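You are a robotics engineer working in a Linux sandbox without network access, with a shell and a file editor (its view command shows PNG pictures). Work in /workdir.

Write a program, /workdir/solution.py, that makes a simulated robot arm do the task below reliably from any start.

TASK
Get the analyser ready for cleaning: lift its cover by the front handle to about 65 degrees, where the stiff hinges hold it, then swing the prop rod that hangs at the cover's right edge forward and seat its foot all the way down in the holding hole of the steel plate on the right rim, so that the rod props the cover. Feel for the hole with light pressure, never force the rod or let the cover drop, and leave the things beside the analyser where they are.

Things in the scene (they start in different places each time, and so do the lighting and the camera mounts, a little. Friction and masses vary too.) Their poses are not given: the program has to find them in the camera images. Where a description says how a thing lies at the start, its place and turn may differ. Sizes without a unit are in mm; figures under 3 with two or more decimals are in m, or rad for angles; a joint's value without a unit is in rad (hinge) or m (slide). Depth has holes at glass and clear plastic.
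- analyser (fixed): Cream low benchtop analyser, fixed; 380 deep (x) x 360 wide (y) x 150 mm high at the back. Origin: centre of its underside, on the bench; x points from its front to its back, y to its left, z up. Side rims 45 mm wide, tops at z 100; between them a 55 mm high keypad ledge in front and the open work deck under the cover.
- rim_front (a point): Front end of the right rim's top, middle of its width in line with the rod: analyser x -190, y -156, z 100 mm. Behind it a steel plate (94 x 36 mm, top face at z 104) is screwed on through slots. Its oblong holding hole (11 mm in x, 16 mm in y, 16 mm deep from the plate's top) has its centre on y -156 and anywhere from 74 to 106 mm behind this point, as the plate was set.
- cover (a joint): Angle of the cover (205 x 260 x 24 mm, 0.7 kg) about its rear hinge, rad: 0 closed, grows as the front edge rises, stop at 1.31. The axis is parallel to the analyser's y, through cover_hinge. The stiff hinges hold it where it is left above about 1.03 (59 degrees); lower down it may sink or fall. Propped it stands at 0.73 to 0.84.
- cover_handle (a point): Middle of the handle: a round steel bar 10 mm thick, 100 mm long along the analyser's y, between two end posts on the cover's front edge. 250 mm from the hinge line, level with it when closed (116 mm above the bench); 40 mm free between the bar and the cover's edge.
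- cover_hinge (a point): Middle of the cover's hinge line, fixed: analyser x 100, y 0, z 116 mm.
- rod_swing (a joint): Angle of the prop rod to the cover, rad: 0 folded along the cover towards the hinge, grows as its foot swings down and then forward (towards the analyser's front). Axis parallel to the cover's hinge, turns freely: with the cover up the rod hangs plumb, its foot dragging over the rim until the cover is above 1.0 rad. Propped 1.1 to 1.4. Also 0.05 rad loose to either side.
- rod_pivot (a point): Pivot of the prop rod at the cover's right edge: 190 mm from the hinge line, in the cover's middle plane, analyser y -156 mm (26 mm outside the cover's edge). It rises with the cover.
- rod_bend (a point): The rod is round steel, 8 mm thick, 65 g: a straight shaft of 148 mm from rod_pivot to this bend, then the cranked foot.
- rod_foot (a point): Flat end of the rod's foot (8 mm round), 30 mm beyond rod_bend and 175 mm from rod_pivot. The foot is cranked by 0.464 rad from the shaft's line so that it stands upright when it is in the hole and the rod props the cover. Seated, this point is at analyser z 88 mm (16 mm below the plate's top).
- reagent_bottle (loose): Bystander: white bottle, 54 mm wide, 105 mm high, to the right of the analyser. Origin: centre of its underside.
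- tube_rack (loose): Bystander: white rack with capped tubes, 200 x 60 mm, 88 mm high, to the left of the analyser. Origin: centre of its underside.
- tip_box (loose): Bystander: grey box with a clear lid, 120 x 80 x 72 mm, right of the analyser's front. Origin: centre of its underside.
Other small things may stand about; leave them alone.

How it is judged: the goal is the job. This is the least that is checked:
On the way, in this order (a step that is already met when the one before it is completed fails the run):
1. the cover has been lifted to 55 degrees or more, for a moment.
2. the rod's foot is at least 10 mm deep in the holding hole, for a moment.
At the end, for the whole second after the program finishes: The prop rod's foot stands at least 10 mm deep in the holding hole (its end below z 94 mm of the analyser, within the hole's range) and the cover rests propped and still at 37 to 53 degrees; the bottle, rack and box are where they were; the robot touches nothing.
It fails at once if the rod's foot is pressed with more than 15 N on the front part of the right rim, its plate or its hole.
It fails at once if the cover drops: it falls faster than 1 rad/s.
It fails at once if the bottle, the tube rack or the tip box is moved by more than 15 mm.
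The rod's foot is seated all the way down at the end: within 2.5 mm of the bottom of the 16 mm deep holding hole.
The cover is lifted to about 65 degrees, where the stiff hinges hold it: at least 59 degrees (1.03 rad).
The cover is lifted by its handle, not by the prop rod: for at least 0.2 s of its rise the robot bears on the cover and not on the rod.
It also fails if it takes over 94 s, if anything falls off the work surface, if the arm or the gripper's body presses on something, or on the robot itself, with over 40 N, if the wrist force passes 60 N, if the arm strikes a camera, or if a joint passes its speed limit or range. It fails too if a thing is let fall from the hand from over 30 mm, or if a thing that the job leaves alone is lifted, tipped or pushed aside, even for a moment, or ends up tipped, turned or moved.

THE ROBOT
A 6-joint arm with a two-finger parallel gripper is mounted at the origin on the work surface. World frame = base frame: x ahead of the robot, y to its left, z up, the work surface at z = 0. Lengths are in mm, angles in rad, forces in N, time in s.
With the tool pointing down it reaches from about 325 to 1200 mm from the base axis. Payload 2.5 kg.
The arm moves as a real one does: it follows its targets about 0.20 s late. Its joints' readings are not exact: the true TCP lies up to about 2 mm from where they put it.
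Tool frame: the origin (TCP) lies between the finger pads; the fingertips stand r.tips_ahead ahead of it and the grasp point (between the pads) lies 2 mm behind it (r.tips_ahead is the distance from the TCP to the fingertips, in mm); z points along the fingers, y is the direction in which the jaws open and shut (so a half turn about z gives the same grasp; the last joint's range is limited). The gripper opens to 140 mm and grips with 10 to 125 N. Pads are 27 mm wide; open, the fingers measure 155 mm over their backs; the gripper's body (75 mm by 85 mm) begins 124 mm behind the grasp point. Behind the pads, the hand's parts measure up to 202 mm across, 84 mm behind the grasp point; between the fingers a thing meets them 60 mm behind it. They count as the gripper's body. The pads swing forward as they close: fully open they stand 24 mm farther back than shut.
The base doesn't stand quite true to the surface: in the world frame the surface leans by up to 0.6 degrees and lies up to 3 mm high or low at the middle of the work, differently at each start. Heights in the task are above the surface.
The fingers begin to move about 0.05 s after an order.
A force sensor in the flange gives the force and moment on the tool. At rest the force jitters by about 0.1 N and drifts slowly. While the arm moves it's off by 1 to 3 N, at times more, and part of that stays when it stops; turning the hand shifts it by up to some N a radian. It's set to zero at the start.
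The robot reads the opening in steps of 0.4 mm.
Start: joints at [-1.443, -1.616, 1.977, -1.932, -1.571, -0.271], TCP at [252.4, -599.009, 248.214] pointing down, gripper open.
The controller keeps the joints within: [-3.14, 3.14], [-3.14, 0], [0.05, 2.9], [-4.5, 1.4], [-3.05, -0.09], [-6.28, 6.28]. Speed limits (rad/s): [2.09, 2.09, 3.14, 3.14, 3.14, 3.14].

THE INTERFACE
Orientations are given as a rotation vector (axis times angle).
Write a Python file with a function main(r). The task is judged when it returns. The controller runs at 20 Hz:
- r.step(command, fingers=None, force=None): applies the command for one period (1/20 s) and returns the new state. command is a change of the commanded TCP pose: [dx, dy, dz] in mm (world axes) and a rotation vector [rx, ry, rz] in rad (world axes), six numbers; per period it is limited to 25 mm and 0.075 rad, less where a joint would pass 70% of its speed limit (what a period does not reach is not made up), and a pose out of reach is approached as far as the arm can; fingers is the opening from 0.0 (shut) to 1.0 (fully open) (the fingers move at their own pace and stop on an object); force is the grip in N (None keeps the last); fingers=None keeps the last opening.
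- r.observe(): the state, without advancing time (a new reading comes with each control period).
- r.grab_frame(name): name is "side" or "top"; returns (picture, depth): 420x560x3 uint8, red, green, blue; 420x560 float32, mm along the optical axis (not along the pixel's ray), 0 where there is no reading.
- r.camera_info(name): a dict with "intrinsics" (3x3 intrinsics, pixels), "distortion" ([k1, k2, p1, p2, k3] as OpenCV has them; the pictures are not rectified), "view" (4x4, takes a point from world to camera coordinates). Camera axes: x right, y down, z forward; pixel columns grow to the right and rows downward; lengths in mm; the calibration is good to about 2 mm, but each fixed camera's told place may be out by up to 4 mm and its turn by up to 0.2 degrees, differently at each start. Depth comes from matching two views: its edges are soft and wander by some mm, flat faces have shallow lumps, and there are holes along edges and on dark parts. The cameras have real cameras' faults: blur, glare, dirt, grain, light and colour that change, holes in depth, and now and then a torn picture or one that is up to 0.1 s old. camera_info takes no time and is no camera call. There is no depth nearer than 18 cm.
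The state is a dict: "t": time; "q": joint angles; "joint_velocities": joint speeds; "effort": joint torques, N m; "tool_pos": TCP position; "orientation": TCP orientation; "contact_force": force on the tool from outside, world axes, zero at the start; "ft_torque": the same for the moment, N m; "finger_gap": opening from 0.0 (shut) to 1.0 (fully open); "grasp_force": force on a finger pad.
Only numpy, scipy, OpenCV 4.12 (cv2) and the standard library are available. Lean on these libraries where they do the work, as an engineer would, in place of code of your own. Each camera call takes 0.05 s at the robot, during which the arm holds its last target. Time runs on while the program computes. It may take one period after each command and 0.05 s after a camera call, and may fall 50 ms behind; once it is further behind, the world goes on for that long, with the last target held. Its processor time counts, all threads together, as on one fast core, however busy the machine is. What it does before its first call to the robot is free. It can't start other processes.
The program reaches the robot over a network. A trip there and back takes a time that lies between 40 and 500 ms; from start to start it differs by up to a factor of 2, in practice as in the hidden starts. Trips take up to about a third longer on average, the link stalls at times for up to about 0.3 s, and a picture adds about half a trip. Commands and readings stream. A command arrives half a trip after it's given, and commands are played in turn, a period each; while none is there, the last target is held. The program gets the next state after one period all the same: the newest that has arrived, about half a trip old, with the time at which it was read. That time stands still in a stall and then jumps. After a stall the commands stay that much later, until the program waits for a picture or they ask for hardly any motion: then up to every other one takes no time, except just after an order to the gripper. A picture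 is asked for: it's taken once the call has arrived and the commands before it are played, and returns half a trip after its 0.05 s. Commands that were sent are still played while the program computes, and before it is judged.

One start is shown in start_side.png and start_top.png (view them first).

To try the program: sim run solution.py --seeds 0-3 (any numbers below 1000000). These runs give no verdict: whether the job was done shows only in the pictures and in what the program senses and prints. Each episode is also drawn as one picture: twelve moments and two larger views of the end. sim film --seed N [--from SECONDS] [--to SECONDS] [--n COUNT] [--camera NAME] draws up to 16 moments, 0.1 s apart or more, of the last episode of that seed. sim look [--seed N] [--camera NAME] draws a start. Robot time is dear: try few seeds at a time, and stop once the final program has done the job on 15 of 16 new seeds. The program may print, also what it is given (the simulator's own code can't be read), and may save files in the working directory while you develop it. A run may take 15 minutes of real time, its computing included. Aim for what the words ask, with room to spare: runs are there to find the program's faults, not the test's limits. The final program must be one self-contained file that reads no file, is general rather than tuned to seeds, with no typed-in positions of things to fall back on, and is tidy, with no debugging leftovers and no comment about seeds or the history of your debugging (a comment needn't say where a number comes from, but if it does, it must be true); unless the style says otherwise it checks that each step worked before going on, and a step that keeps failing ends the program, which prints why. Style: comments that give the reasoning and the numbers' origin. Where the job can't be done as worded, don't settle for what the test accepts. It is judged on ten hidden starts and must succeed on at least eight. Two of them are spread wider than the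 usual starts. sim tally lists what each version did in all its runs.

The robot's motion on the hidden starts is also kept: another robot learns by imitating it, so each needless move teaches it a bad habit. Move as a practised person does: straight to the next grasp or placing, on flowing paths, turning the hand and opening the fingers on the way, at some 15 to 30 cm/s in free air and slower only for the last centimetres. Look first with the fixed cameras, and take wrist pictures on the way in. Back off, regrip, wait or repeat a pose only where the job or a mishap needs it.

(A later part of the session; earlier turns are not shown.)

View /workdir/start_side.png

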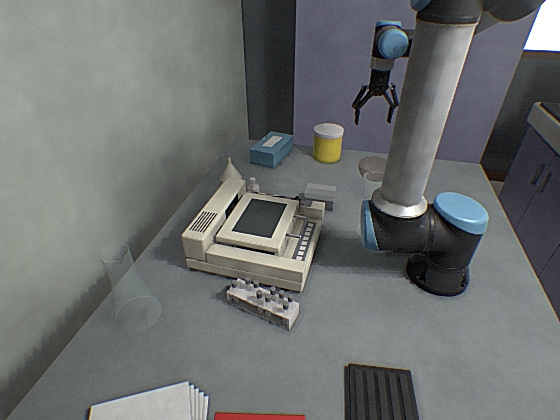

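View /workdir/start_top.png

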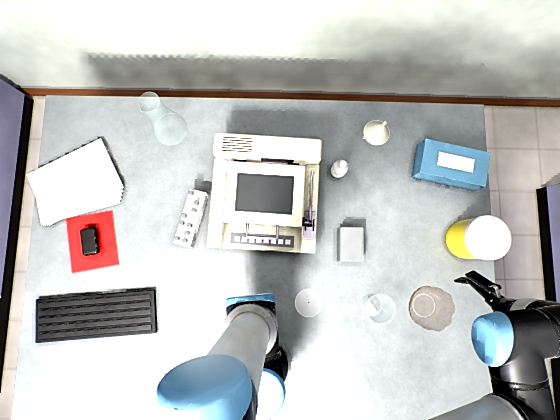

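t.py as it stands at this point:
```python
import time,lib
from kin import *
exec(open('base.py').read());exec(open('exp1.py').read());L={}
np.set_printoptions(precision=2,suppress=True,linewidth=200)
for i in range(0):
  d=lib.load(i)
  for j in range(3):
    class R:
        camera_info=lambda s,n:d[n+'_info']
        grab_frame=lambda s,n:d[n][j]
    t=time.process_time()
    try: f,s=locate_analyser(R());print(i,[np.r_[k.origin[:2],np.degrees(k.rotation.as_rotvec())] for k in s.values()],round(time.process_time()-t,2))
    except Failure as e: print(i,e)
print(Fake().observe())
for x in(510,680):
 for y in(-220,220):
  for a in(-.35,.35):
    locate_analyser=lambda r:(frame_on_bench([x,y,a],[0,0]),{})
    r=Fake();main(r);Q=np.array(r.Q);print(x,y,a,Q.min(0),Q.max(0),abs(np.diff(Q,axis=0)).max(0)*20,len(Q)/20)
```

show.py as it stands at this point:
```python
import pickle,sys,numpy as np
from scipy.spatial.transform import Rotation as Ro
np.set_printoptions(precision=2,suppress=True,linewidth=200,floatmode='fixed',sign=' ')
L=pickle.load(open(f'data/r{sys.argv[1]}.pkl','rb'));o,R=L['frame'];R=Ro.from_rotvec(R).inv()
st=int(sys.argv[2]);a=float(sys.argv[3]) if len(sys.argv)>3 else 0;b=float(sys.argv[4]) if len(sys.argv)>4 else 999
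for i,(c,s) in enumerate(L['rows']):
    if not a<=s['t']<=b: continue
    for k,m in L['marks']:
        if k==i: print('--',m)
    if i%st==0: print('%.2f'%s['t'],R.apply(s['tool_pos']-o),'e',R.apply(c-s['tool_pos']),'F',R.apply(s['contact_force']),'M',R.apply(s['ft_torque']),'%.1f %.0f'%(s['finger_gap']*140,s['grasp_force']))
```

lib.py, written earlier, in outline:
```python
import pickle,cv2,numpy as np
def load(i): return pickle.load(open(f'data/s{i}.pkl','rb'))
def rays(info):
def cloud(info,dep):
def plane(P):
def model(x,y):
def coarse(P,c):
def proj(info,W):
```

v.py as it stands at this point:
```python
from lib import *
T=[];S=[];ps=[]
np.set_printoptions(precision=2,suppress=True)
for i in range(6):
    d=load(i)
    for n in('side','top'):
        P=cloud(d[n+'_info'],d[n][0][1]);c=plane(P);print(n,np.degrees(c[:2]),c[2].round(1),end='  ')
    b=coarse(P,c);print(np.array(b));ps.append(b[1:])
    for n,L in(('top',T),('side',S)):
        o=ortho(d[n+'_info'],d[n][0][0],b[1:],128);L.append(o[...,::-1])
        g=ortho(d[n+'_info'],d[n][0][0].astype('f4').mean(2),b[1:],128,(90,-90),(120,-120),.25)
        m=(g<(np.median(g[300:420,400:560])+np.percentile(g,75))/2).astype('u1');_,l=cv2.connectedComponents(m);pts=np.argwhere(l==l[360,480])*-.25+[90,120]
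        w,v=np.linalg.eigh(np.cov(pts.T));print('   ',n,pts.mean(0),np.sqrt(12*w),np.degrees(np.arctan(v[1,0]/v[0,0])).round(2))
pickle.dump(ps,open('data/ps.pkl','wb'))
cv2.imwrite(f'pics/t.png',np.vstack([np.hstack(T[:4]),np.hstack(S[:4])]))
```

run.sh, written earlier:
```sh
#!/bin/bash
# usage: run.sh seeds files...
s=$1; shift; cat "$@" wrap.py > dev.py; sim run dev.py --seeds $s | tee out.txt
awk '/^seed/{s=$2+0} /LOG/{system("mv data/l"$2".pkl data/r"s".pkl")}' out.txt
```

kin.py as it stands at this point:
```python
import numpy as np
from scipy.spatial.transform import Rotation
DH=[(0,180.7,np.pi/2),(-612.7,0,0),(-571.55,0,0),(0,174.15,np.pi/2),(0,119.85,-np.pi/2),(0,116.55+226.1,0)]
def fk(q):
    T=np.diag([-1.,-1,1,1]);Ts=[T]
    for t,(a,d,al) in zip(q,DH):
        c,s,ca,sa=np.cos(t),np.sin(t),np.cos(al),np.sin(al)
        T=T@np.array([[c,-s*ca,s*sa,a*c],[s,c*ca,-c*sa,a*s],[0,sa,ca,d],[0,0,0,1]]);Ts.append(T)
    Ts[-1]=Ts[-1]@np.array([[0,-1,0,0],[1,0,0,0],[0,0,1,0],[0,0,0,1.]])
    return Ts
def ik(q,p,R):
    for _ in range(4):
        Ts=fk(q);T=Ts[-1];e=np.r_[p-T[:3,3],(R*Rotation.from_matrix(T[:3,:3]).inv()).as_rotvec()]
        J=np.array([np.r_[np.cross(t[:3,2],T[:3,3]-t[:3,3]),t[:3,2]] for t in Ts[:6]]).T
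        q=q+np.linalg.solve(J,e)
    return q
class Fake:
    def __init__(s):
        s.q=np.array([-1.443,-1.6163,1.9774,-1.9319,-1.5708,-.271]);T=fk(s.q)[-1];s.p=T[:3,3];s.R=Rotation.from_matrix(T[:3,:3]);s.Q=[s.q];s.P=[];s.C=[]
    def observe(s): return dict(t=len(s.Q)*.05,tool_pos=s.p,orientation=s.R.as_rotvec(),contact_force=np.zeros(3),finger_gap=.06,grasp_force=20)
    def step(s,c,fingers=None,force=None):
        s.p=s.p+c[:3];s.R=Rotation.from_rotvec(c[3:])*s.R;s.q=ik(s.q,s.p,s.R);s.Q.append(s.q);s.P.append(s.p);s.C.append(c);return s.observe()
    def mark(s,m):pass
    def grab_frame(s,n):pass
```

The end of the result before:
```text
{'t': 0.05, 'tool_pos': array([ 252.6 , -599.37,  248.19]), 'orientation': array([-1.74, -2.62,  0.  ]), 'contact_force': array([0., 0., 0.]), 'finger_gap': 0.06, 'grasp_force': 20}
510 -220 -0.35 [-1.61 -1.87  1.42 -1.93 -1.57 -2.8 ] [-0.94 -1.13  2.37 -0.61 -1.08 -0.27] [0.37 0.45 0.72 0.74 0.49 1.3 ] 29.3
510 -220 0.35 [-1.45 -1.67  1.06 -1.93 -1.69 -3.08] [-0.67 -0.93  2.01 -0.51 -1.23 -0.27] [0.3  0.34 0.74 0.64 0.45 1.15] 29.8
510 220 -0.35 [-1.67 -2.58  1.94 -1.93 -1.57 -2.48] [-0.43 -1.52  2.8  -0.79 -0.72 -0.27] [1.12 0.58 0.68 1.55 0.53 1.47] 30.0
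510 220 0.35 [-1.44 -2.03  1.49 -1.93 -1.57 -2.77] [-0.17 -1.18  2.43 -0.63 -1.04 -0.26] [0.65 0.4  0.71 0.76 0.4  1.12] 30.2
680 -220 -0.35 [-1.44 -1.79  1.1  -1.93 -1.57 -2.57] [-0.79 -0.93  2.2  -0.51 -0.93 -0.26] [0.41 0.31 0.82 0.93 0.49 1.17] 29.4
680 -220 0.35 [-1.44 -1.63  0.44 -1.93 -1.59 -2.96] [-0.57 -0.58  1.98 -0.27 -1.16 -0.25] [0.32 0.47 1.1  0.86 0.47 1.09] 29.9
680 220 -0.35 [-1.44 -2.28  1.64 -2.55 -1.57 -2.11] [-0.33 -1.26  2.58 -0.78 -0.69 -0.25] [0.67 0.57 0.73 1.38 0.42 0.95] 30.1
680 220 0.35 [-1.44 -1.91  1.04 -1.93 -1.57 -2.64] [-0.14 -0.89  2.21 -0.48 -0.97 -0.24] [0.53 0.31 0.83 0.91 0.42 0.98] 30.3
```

```bash
cd /workdir; sed -i 's/\[\[0,-1,0,0\],\[1,0,0,0\]/[[0,1,0,0],[-1,0,0,0]/' kin.py; python3 t.py | grep -v '^e'; ./run.sh 0 base.py exp1.py; python3 show.py 0 3 3
```

```text
{'t': 0.05, 'tool_pos': array([ 252.6 , -599.37,  248.19]), 'orientation': array([ 2.62, -1.74, -0.  ]), 'contact_force': array([0., 0., 0.]), 'finger_gap': 0.06, 'grasp_force': 20}
510 -220 -0.35 [-1.44 -1.71  1.42 -1.93 -1.57 -0.27] [-0.94 -1.13  2.37 -0.61 -1.08  1.32] [0.29 0.29 0.72 0.76 0.44 0.78] 28.35
510 -220 0.35 [-1.44 -1.63  1.06 -1.93 -1.69 -0.27] [-0.67 -0.93  2.01 -0.51 -1.35  1.2 ] [0.39 0.51 0.74 1.03 0.45 0.89] 28.1
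510 220 -0.35 [-1.44 -2.43  1.94 -1.93 -1.57 -0.27] [-0.43 -1.52  2.8  -0.79 -0.72  1.52] [0.98 0.49 0.68 1.55 0.55 1.16] 29.85
510 220 0.35 [-1.44 -1.88  1.49 -1.93 -1.58 -0.27] [-0.17 -1.18  2.43 -0.63 -1.04  1.34] [0.36 0.31 0.71 0.76 0.4  0.77] 29.55
680 -220 -0.35 [-1.44 -1.66  1.1  -1.93 -1.57 -0.27] [-0.79 -0.93  2.2  -0.51 -0.93  1.37] [0.31 0.31 0.82 0.93 0.59 0.67] 28.6
680 -220 0.35 [-1.44 -1.62  0.44 -1.93 -1.59 -0.27] [-0.57 -0.58  1.98 -0.27 -1.25  1.23] [0.44 0.55 1.1  0.86 0.47 0.84] 28.45
680 220 -0.35 [-1.44 -1.98  1.64 -2.55 -1.57 -0.27] [-0.33 -1.26  2.58 -0.78 -0.69  1.61] [0.61 0.57 0.73 1.38 0.55 0.91] 30.0
680 220 0.35 [-1.44 -1.78  1.04 -1.93 -1.57 -0.27] [-0.14 -0.89  2.16 -0.48 -0.97  1.35] [0.4  0.31 0.83 0.91 0.42 0.69] 29.7
seed 0: ran (25.83 s, 0.07 s of it while the program computed)
  peaks (forces smoothed over 0.04 s; joint_speed as a share of its limit): {'wrist_N': 19.89, 'joint_speed': 0.23}
  printed:
    e [1.45017812 0.         4.33049193]
    LOG 61306
seed 0 drawn, picture: /workdir/pics/film_8_0.png
1 run
3.06 [-149.86  -14.06  127.54] e [ -0.16  19.87 -16.41] F [ 4.76 -1.34  4.06] M [-1.77 -0.16 -0.14] 33.8 0
-- close
3.21 [-150.04   -0.82  116.64] e [ 0.02  6.96 -5.79] F [ 3.51 -2.48  3.54] M [-1.80 -0.13 -0.12] 33.8 0
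3.35 [-150.09    4.28  112.45] e [ 0.08  1.86 -1.60] F [ 3.36 -2.72  4.28] M [-1.80 -0.13 -0.12] 33.8 0
3.51 [-150.04    5.75  111.20] e [ 0.02  0.39 -0.34] F [ 2.94 -2.19  4.14] M [-1.78 -0.12 -0.10] 33.8 0
3.66 [-150.01    6.05  110.94] e [-0.02  0.08 -0.08] F [ 2.95 -2.55  4.03] M [-1.78 -0.13 -0.10] 33.1 0
3.81 [-148.95    5.90  111.21] e [-0.60  0.23 -0.36] F [22.66  5.00 -1.24] M [-1.41 -4.22 -4.74] 9.7 10
3.96 [-148.87    5.95  111.22] e [ 0.53  0.19 -0.37] F [ 20.39   3.34   0.48] M [-1.42 -3.71 -4.14] 9.7 10
4.10 [-148.62    5.99  111.08] e [ 0.33  0.15 -0.23] F [ 9.43 -1.10  2.96] M [-1.74 -1.40 -1.40] 9.7 10
4.26 [-148.45    5.95  110.98] e [-0.02  0.19 -0.12] F [ 0.23 -5.72  9.77] M [-1.05  0.69  1.07] 8.6 38
4.41 [-148.43    5.95  110.98] e [-0.16  0.19 -0.12] F [-0.79 -5.81 10.30] M [-0.99  0.89  1.29] 8.6 39
4.55 [-148.48    5.92  110.97] e [-0.11  0.22 -0.12] F [ 0.58 -5.71  9.28] M [-1.24  0.58  0.94] 8.6 38
4.71 [-148.49    5.91  110.98] e [-0.09  0.23 -0.12] F [ 1.43 -5.78  8.39] M [-1.42  0.38  0.71] 8.6 38
-- lift
4.86 [-148.47    5.89  110.98] e [-0.12  0.25  0.06] F [ 1.47 -5.75  8.09] M [-1.46  0.35  0.66] 8.6 38
5.01 [-148.51    5.93  110.99] e [-0.13  0.21  2.42] F [ 2.18 -5.57  6.50] M [-1.81  0.23  0.53] 8.6 38
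5.15 [-148.61    6.00  111.42] e [ 0.02  0.14  9.08] F [ 4.39 -5.35 -1.71] M [-3.65 -0.42 -0.17] 8.6 38
5.30 [-148.69    5.99  114.56] e [  0.63   0.14  18.62] F [ 5.25 -4.99 -2.39] M [-3.78 -0.37 -0.08] 8.6 38
5.46 [-148.65    5.99  122.70] e [  2.29   0.15  27.55] F [ 1.90 -6.30 -1.94] M [-3.91  0.03  0.53] 8.6 38
5.61 [-148.12    6.04  135.49] e [  4.88   0.10  33.49] F [-1.87 -5.94 -1.41] M [-3.94  0.79  1.59] 8.6 38
5.76 [-146.48    6.09  152.05] e [  7.76   0.05  35.48] F [-5.56 -6.87 -0.90] M [-3.70  1.49  2.65] 8.6 38
5.90 [-143.62    6.08  169.20] e [ 10.75   0.05  36.53] F [-7.60 -8.24  1.12] M [-3.35  1.84  3.25] 8.6 38
6.06 [-138.86    6.11  188.66] e [ 13.24   0.03  34.78] F [-7.68 -5.37  0.86] M [-2.89  1.85  3.47] 8.6 38
6.20 [-133.27    6.12  205.87] e [ 16.24   0.01  34.70] F [-7.95 -5.31  2.17] M [-2.47  1.79  3.50] 8.6 38
6.36 [-125.55    6.14  224.62] e [18.42 -0.00 32.39] F [-8.05 -4.78  2.71] M [-1.98  1.72  3.48] 8.6 38
6.51 [-116.83    6.13  241.80] e [ 20.86   0.00  30.85] F [-9.54 -4.32  2.95] M [-1.54  1.65  3.40] 8.6 38
6.66 [-106.83    6.17  258.26] e [23.18 -0.03 29.18] F [-6.61 -1.71  4.14] M [-1.05  1.58  3.25] 8.6 37
6.81 [-95.55   6.16 273.96] e [25.35 -0.03 27.28] F [-7.08 -2.43  4.42] M [-0.70  1.48  3.06] 8.6 37
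6.95 [-83.79   6.18 287.95] e [28.06 -0.04 26.05] F [-7.51 -1.66  6.06] M [-0.36  1.43  2.85] 8.6 37
7.11 [-69.49   6.19 302.56] e [28.90 -0.05 22.84] F [-6.73  0.13  6.30] M [-0.05  1.26  2.50] 8.6 37
7.26 [-54.90   6.19 315.27] e [27.83 -0.05 18.96] F [-5.54  0.66  5.52] M [ 0.13  1.07  2.16] 8.6 37
7.40 [-41.01   6.20 325.68] e [23.45 -0.06 14.11] F [-4.22  0.46  6.78] M [ 0.22  0.87  1.80] 8.6 37
7.55 [-28.18   6.25 334.14] e [15.34 -0.11  8.35] F [-2.62  1.33  5.08] M [ 0.15  0.60  1.44] 8.6 37
7.71 [-18.71   6.22 339.71] e [ 6.93 -0.08  3.59] F [-2.20  0.88  3.86] M [-0.07  0.30  1.22] 8.6 37
7.86 [-14.09   6.27 342.22] e [ 2.29 -0.13  1.16] F [ 0.09  0.21  2.32] M [-0.69 -0.36  0.85] 8.6 37
8.01 [-12.55   6.27 343.09] e [ 0.75 -0.13  0.29] F [ 0.51  0.04 -0.73] M [-1.30 -0.96  0.58] 8.6 37
8.16 [-12.15   6.26 343.32] e [ 0.37 -0.12  0.03] F [ 1.25  0.45 -1.94] M [-1.58 -1.25  0.42] 8.6 37
8.31 [-12.06   6.26 343.35] e [ 0.26 -0.12  0.02] F [ 1.08  0.29 -1.76] M [-1.58 -1.26  0.41] 8.6 37
8.45 [-12.03   6.27 343.38] e [ 0.24 -0.13 -0.02] F [ 1.15  0.48 -1.56] M [-1.57 -1.25  0.44] 8.6 37
-- open
8.61 [-12.02   6.28 343.38] e [ 0.23 -0.14 -0.00] F [ 1.08  0.22 -1.67] M [-1.58 -1.26  0.43] 8.6 37
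8.76 [-11.86   6.20 343.36] e [ 0.07 -0.06  0.01] F [ 5.42 -1.98 -1.13] M [-1.88 -1.51 -0.11] 20.5 0
8.91 [-11.78   6.15 343.36] e [-0.01 -0.01  0.02] F [ 5.03 -2.27 -1.11] M [-1.90 -1.50 -0.08] 36.0 0
-- torod
9.06 [-11.77   6.11 343.36] e [ 0.90 -1.28  0.44] F [ 4.94 -2.08 -1.21] M [-1.89 -1.50 -0.08] 36.0 0
9.21 [-11.62   5.80 343.48] e [ 6.27 -9.84  2.87] F [ 4.69 -2.43 -1.24] M [-1.89 -1.50 -0.07] 36.0 0
9.35 [ -9.73   3.09 344.39] e [ 13.57 -28.95   5.81] F [ 5.45 -1.29 -1.66] M [-1.91 -1.53 -0.12] 36.0 0
9.45 [ -6.28  -2.90 345.98] e [ 18.63 -56.09   6.20] F [ 4.48 -1.39 -0.96] M [-1.90 -1.51 -0.11] 36.0 0
9.65 [  4.52 -30.07 350.19] e [ 13.51 -65.33   0.24] F [ 5.76 -2.71 -0.67] M [-1.86 -1.47 -0.13] 36.0 0
9.81 [ 12.80 -63.36 351.25] e [  8.66 -68.32  -6.53] F [ 5.56 -2.43 -1.02] M [-1.90 -1.52 -0.15] 36.0 0
9.96 [ 18.26 -98.84 348.71] e [  4.92 -65.49 -13.32] F [ 4.39 -2.89 -1.80] M [-1.92 -1.48 -0.13] 36.0 0
10.11 [  21.56 -134.07  342.46] e [  2.19 -54.73 -18.07] F [ 5.74 -2.85 -0.20] M [-1.88 -1.36 -0.11] 36.0 0
10.26 [  23.13 -164.62  333.40] e [  0.61 -42.66 -21.67] F [ 3.98 -3.10 -0.10] M [-1.89 -1.23 -0.09] 36.0 0
10.41 [  23.73 -188.76  322.44] e [ -0.34 -31.65 -25.45] F [ 4.25 -2.28  2.02] M [-1.86 -1.06 -0.11] 36.0 0
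10.55 [  23.75 -206.17  310.35] e [ -0.94 -21.46 -31.19] F [ 5.59 -2.53  3.18] M [-1.82 -0.88 -0.10] 36.0 0
10.71 [  23.45 -219.72  294.42] e [ -1.39  -5.88 -39.76] F [ 5.02 -3.62  4.58] M [-1.82 -0.66 -0.11] 36.0 0
10.86 [  22.98 -225.78  275.39] e [ -1.59  18.50 -52.28] F [ 3.77 -3.84  4.03] M [-1.78 -0.44 -0.10] 36.0 0
11.01 [  22.35 -220.68  249.17] e [ -1.18  37.14 -50.77] F [ 3.36 -3.89  4.17] M [-1.87 -0.20 -0.03] 36.0 0
11.16 [  21.75 -203.29  221.21] e [ -0.61  37.80 -38.68] F [ 2.05 -2.00  2.54] M [-1.89 -0.13 -0.07] 36.0 0
11.31 [  21.44 -182.47  198.48] e [ -0.31  25.21 -22.89] F [ 3.69 -2.74  3.83] M [-1.81 -0.14 -0.10] 36.0 0
11.46 [  21.21 -166.66  183.84] e [-0.07 10.67 -9.32] F [ 4.48 -2.28  2.95] M [-1.81 -0.14 -0.12] 36.0 0
-- grab
11.60 [  21.11 -159.17  177.34] e [ 0.03  3.18 -2.81] F [ 3.18 -2.05  4.28] M [-1.78 -0.13 -0.10] 36.0 0
11.76 [  21.11 -156.64  175.11] e [ 0.02  0.65 -0.59] F [ 3.87 -2.67  4.50] M [-1.79 -0.14 -0.13] 36.0 0
12.74 [  21.15 -156.01  174.54] e [-0.02  0.02 -0.01] F [ 4.34 -2.42  4.10] M [-1.80 -0.16 -0.13] 36.0 0
12.88 [  21.14 -156.02  174.54] e [-0.01  0.03 -0.02] F [ 4.31 -2.30  4.10] M [-1.78 -0.14 -0.13] 36.0 0
13.04 [  21.11 -155.99  174.55] e [ 0.03  0.00 -0.02] F [ 0.90 -2.15  5.68] M [-1.43  0.23  0.80] 9.7 13
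13.18 [  20.98 -155.97  174.50] e [ 0.16 -0.02  0.02] F [ 0.56 -2.28  5.48] M [-1.46  0.28  0.83] 9.7 13
13.34 [  20.95 -155.93  174.50] e [ 0.19 -0.06  0.03] F [ 0.51 -2.26  5.55] M [-1.47  0.26  0.81] 9.7 13
13.49 [  20.96 -155.99  174.51] e [ 0.18 -0.00  0.01] F [ 0.44 -2.36  5.51] M [-1.47  0.25  0.81] 9.7 13
13.64 [  20.95 -155.93  174.51] e [ 0.18 -0.06  0.02] F [ 0.68 -2.52  5.33] M [-1.48  0.26  0.81] 9.7 13
13.79 [  20.97 -155.95  174.50] e [ 0.17 -0.04  0.02] F [ 0.44 -2.46  5.42] M [-1.47  0.26  0.81] 9.7 13
13.93 [  20.96 -155.98  174.53] e [ 0.17 -0.01 -0.01] F [ 0.60 -2.14  5.71] M [-1.47  0.26  0.81] 9.7 13
14.09 [  20.96 -155.97  174.53] e [ 0.17 -0.02 -0.00] F [ 0.59 -2.46  5.39] M [-1.46  0.25  0.81] 9.7 13
14.24 [  20.98 -155.95  174.53] e [ 0.15 -0.04 -0.01] F [ 0.63 -2.29  5.65] M [-1.46  0.26  0.82] 9.7 13
-- swing
14.39 [  20.97 -155.96  174.51] e [ 0.12 -0.03  0.03] F [ 0.46 -2.33  5.48] M [-1.48  0.26  0.81] 9.7 13
14.54 [  20.93 -155.94  174.52] e [-2.14 -0.05  0.71] F [ 0.35 -2.57  5.30] M [-1.51  0.28  0.85] 9.7 13
14.68 [  20.01 -155.91  174.63] e [-5.35 -0.08  1.55] F [ 0.00 -2.10  0.14] M [-2.73  0.19  0.85] 9.7 14
14.84 [  17.01 -155.89  175.25] e [-7.33 -0.10  1.76] F [ 0.42 -2.46 -0.55] M [-2.90  0.07  0.70] 9.7 12
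14.99 [  12.83 -155.91  176.02] e [-9.01 -0.08  1.67] F [ 0.97 -2.38 -1.15] M [-3.13 -0.08  0.59] 9.7 10
15.14 [   7.69 -155.86  176.78] e [-10.70  -0.13   1.40] F [ 0.36 -2.50 -1.47] M [-3.10 -0.19  0.60] 9.4 9
15.29 [   1.57 -155.86  177.40] e [-12.41  -0.13   1.02] F [ 2.10 -2.08 -0.72] M [-2.81 -0.27  0.56] 9.0 9
15.44 [  -5.29 -155.94  178.14] e [-14.48  -0.05   0.15] F [ 3.49 -2.44  7.50] M [-0.73 -0.24  0.19] 8.6 9
15.59 [ -13.30 -155.99  178.44] e [-16.72  -0.00  -0.86] F [ 4.55 -2.71  6.38] M [-0.95 -0.37  0.12] 8.6 9
15.74 [ -22.61 -155.99  178.09] e [-18.99  -0.00  -2.28] F [ 4.90 -2.07  6.13] M [-1.09 -0.46  0.08] 8.3 9
15.89 [ -33.26 -156.02  177.00] e [-18.33   0.03  -4.24] F [ 4.38 -2.00  4.81] M [-1.18 -0.53  0.10] 8.3 9
16.03 [ -43.57 -156.02  174.93] e [-9.26  0.03 -2.74] F [ 4.91 -2.49  4.52] M [-1.36 -0.58  0.12] 7.9 9
16.19 [ -50.48 -155.97  172.94] e [-2.35 -0.02 -0.75] F [ 4.63 -2.54  3.40] M [-1.47 -0.62  0.17] 7.9 9
16.34 [ -52.30 -155.96  172.41] e [-0.54 -0.03 -0.22] F [ 3.70 -2.78  4.21] M [-1.45 -0.62  0.17] 7.9 9
16.49 [ -52.71 -156.02  172.27] e [-0.13  0.03 -0.08] F [ 3.89 -2.57  3.87] M [-1.49 -0.63  0.15] 7.9 9
16.64 [ -52.81 -155.98  172.27] e [-0.03 -0.01 -0.08] F [ 3.76 -2.27  3.93] M [-1.46 -0.63  0.15] 7.9 9
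16.79 [ -52.84 -156.01  172.29] e [ 0.01  0.02 -0.10] F [ 3.79 -2.51  3.46] M [-1.46 -0.64  0.14] 7.9 9
-- radial
16.94 [ -52.84 -156.01  172.28] e [-0.33  0.01  0.07] F [ 3.62 -2.40  3.72] M [-1.48 -0.64  0.13] 7.9 9
17.09 [ -52.97 -156.01  172.29] e [-0.69  0.02  0.28] F [ 3.83 -2.26  4.07] M [-1.49 -0.63  0.19] 7.9 9
17.24 [ -53.34 -156.02  172.47] e [-0.81  0.02  0.33] F [ 3.83 -2.38  3.48] M [-1.57 -0.65  0.18] 7.9 9
17.38 [ -53.79 -156.01  172.67] e [-0.86  0.01  0.37] F [ 4.13 -2.80  2.98] M [-1.65 -0.67  0.17] 7.6 9
17.54 [ -54.26 -156.03  172.90] e [-0.08  0.03 -0.01] F [ 3.96 -3.19  2.82] M [-1.67 -0.67  0.16] 7.6 10
17.69 [ -54.44 -156.02  173.01] e [ 0.58  0.02 -0.34] F [ 3.76 -3.18  2.30] M [-1.63 -0.65  0.14] 7.6 10
17.84 [ -54.18 -155.97  172.88] e [ 0.80 -0.03 -0.44] F [ 3.39 -2.63  3.04] M [-1.48 -0.62  0.18] 7.6 10
17.98 [ -53.81 -156.00  172.72] e [ 0.89  0.01 -0.49] F [ 3.22 -2.64  3.74] M [-1.42 -0.58  0.22] 7.6 11
18.14 [ -53.32 -155.99  172.51] e [ 0.88 -0.00 -0.50] F [ 3.26 -2.60  4.47] M [-1.27 -0.54  0.32] 7.6 13
18.29 [ -52.87 -156.00  172.29] e [ 0.90  0.01 -0.51] F [ 3.14 -2.61  4.58] M [-1.16 -0.48  0.40] 7.6 14
18.38 [ -52.59 -155.99  172.21] e [ 1.09  0.00 -0.65] F [ 2.66 -2.76  5.07] M [-1.11 -0.45  0.45] 7.6 15
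18.59 [ -51.94 -155.98  171.92] e [ 0.92 -0.01 -0.58] F [ 2.23 -2.77  6.25] M [-0.92 -0.36  0.57] 7.6 17
18.74 [ -51.48 -155.98  171.69] e [ 0.12 -0.01 -0.20] F [ 1.54 -2.84  6.42] M [-0.76 -0.29  0.69] 7.6 19
18.89 [ -51.33 -156.01  171.62] e [-0.52  0.02  0.11] F [ 1.87 -2.55  6.44] M [-0.76 -0.29  0.68] 7.6 19
19.04 [ -51.63 -156.03  171.76] e [-0.71  0.04  0.19] F [ 2.08 -2.98  5.69] M [-0.89 -0.34  0.64] 7.6 18
19.19 [ -52.09 -155.99  171.92] e [-0.75 -0.00  0.27] F [ 2.07 -2.53  5.06] M [-1.07 -0.40  0.58] 7.6 17
19.34 [ -52.54 -156.00  172.14] e [-0.29  0.00  0.05] F [ 2.38 -2.56  4.17] M [-1.22 -0.47  0.51] 7.6 15
19.49 [ -52.81 -155.98  172.24] e [-0.02 -0.02 -0.05] F [ 3.04 -2.69  4.16] M [-1.26 -0.49  0.43] 7.6 14
19.64 [ -52.88 -155.99  172.29] e [ 0.04  0.00 -0.11] F [ 2.98 -2.06  4.57] M [-1.22 -0.51  0.39] 7.6 14
19.79 [ -52.88 -156.01  172.30] e [ 0.05  0.02 -0.11] F [ 2.97 -2.14  4.58] M [-1.22 -0.50  0.39] 7.6 14
19.94 [ -52.89 -155.97  172.28] e [ 0.05 -0.02 -0.10] F [ 3.12 -2.15  4.49] M [-1.21 -0.51  0.37] 7.6 14
-- down
20.09 [ -52.89 -155.99  172.30] e [-0.01 -0.00 -0.29] F [ 3.13 -2.21  4.54] M [-1.20 -0.50  0.39] 7.6 14
20.24 [ -52.89 -156.00  172.24] e [-0.11  0.01 -0.52] F [ 3.14 -2.33  4.80] M [-1.17 -0.49  0.35] 7.6 14
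20.39 [ -52.98 -156.00  172.03] e [-0.13  0.01 -0.58] F [ 3.37 -2.58  4.95] M [-1.17 -0.50  0.34] 7.6 14
20.54 [ -53.06 -155.98  171.77] e [-0.15 -0.01 -0.60] F [ 3.71 -2.54  4.84] M [-1.18 -0.52  0.33] 7.6 14
20.68 [ -53.17 -156.03  171.50] e [-0.14  0.04 -0.62] F [ 3.94 -2.47  4.56] M [-1.18 -0.51  0.35] 7.6 14
20.84 [ -53.28 -156.00  171.20] e [-0.13  0.01 -0.60] F [ 3.64 -2.51  4.97] M [-1.17 -0.49  0.35] 7.6 14
20.99 [ -53.38 -156.03  170.94] e [-0.12  0.04 -0.62] F [ 3.26 -2.44  4.88] M [-1.17 -0.50  0.36] 7.6 14
21.14 [ -53.48 -155.99  170.63] e [-0.13  0.00 -0.59] F [ 3.09 -2.28  5.08] M [-1.19 -0.51  0.37] 7.6 14
21.29 [ -53.57 -156.01  170.38] e [-0.13  0.02 -0.62] F [ 3.14 -1.96  4.99] M [-1.17 -0.49  0.38] 7.6 14
21.44 [ -53.67 -155.99  170.14] e [-0.13 -0.00 -0.66] F [ 3.05 -2.01  7.56] M [-0.63 -0.31  0.35] 7.6 14
21.59 [ -53.68 -156.03  170.01] e [-0.23  0.04 -0.81] F [ 3.60 -2.15 10.17] M [ 0.21 -0.07  0.25] 7.6 14
-- hold
21.74 [ -53.71 -156.02  169.88] e [-0.27  0.03 -0.87] F [ 3.77 -2.01 13.52] M [ 1.10  0.19  0.17] 7.6 13
21.89 [ -53.71 -156.02  169.79] e [-0.26  0.03 -0.78] F [ 4.02 -1.85 16.37] M [ 1.87  0.42  0.11] 7.6 13
22.04 [ -53.73 -156.01  169.76] e [-0.24  0.01 -0.75] F [ 4.07 -1.71 17.54] M [ 2.12  0.49  0.09] 7.6 13
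22.15 [ -53.74 -156.03  169.74] e [-0.23  0.04 -0.73] F [ 3.83 -1.62 17.64] M [ 2.16  0.50  0.09] 7.6 13
22.15 [ -53.74 -156.03  169.74] e [-0.23  0.04 -0.73] F [ 3.83 -1.62 17.64] M [ 2.16  0.50  0.09] 7.6 13
22.49 [ -53.73 -156.06  169.76] e [-0.24  0.07 -0.75] F [ 4.13 -1.60 17.70] M [ 2.19  0.53  0.09] 7.6 13
22.64 [ -53.72 -156.04  169.77] e [-0.26  0.04 -0.76] F [ 4.06 -1.69 17.79] M [ 2.20  0.52  0.08] 7.6 13
-- up
22.79 [ -53.73 -156.02  169.74] e [-0.14  0.03 -0.45] F [ 4.06 -1.64 17.74] M [ 2.20  0.52  0.08] 7.6 13
22.94 [ -53.72 -155.98  169.81] e [ 0.00 -0.01 -0.10] F [ 3.92 -1.09 16.59] M [ 1.94  0.43  0.09] 7.6 13
23.09 [ -53.75 -155.97  169.91] e [ 0.18 -0.03  0.22] F [ 3.23 -1.42 12.38] M [ 0.88  0.19  0.30] 7.6 13
23.24 [ -53.75 -155.94  170.08] e [ 0.32 -0.05  0.48] F [ 2.18 -1.48  7.25] M [-0.46 -0.18  0.47] 7.6 14
23.39 [ -53.77 -155.94  170.22] e [ 0.50 -0.06  0.76] F [ 0.85 -1.80  2.25] M [-1.79 -0.35  0.85] 7.6 14
23.54 [ -53.75 -155.93  170.44] e [ 0.62 -0.06  0.96] F [ 0.32 -1.88 -0.25] M [-2.59 -0.49  1.05] 7.6 15
23.69 [ -53.61 -155.92  170.84] e [ 0.63 -0.07  0.97] F [-0.19 -2.98 -0.12] M [-2.58 -0.46  1.07] 7.6 15
23.81 [ -53.50 -155.92  171.15] e [ 0.68 -0.07  1.08] F [ 0.28 -2.54 -0.47] M [-2.57 -0.49  1.08] 7.6 15
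23.98 [ -53.33 -155.92  171.63] e [ 0.61 -0.08  0.88] F [ 0.18 -2.53 -0.82] M [-2.58 -0.48  1.07] 7.6 15
24.06 [ -53.24 -155.94  171.84] e [ 0.52 -0.05  0.67] F [ 0.34 -2.52 -1.41] M [-2.58 -0.48  1.08] 7.6 15
24.06 [ -53.24 -155.94  171.84] e [ 0.52 -0.05  0.67] F [ 0.34 -2.52 -1.41] M [-2.58 -0.48  1.08] 7.6 15
24.44 [ -53.04 -155.95  172.32] e [ 0.32 -0.04  0.19] F [ 0.90 -2.74 -0.79] M [-2.60 -0.53  1.03] 7.6 15
```

View /workdir/pics/film_8_0.png

```bash
cd /workdir; cat > v.py <<'E'
from lib import *
L=pickle.load(open('data/r0.pkl','rb'));A=[];B=[]
for n,t,f in L['pics'][2:4]:
    o,rv=L['seen'][n]
    A.append(cv2.resize(f[0][60:300,200:440] if n=='top' else f[0][60:300,160:400],None,fx=3,fy=3,interpolation=cv2.INTER_CUBIC))
    B.append(ortho(L['info'][n],f[0],(o[0],o[1],rv[2]),104,(-30,-170),(-66,-246),.25))
cv2.imwrite('pics/t.png',np.vstack([np.hstack(A),np.hstack(B)])[...,::-1])
E
python3 v.py
```

View /workdir/pics/t.png

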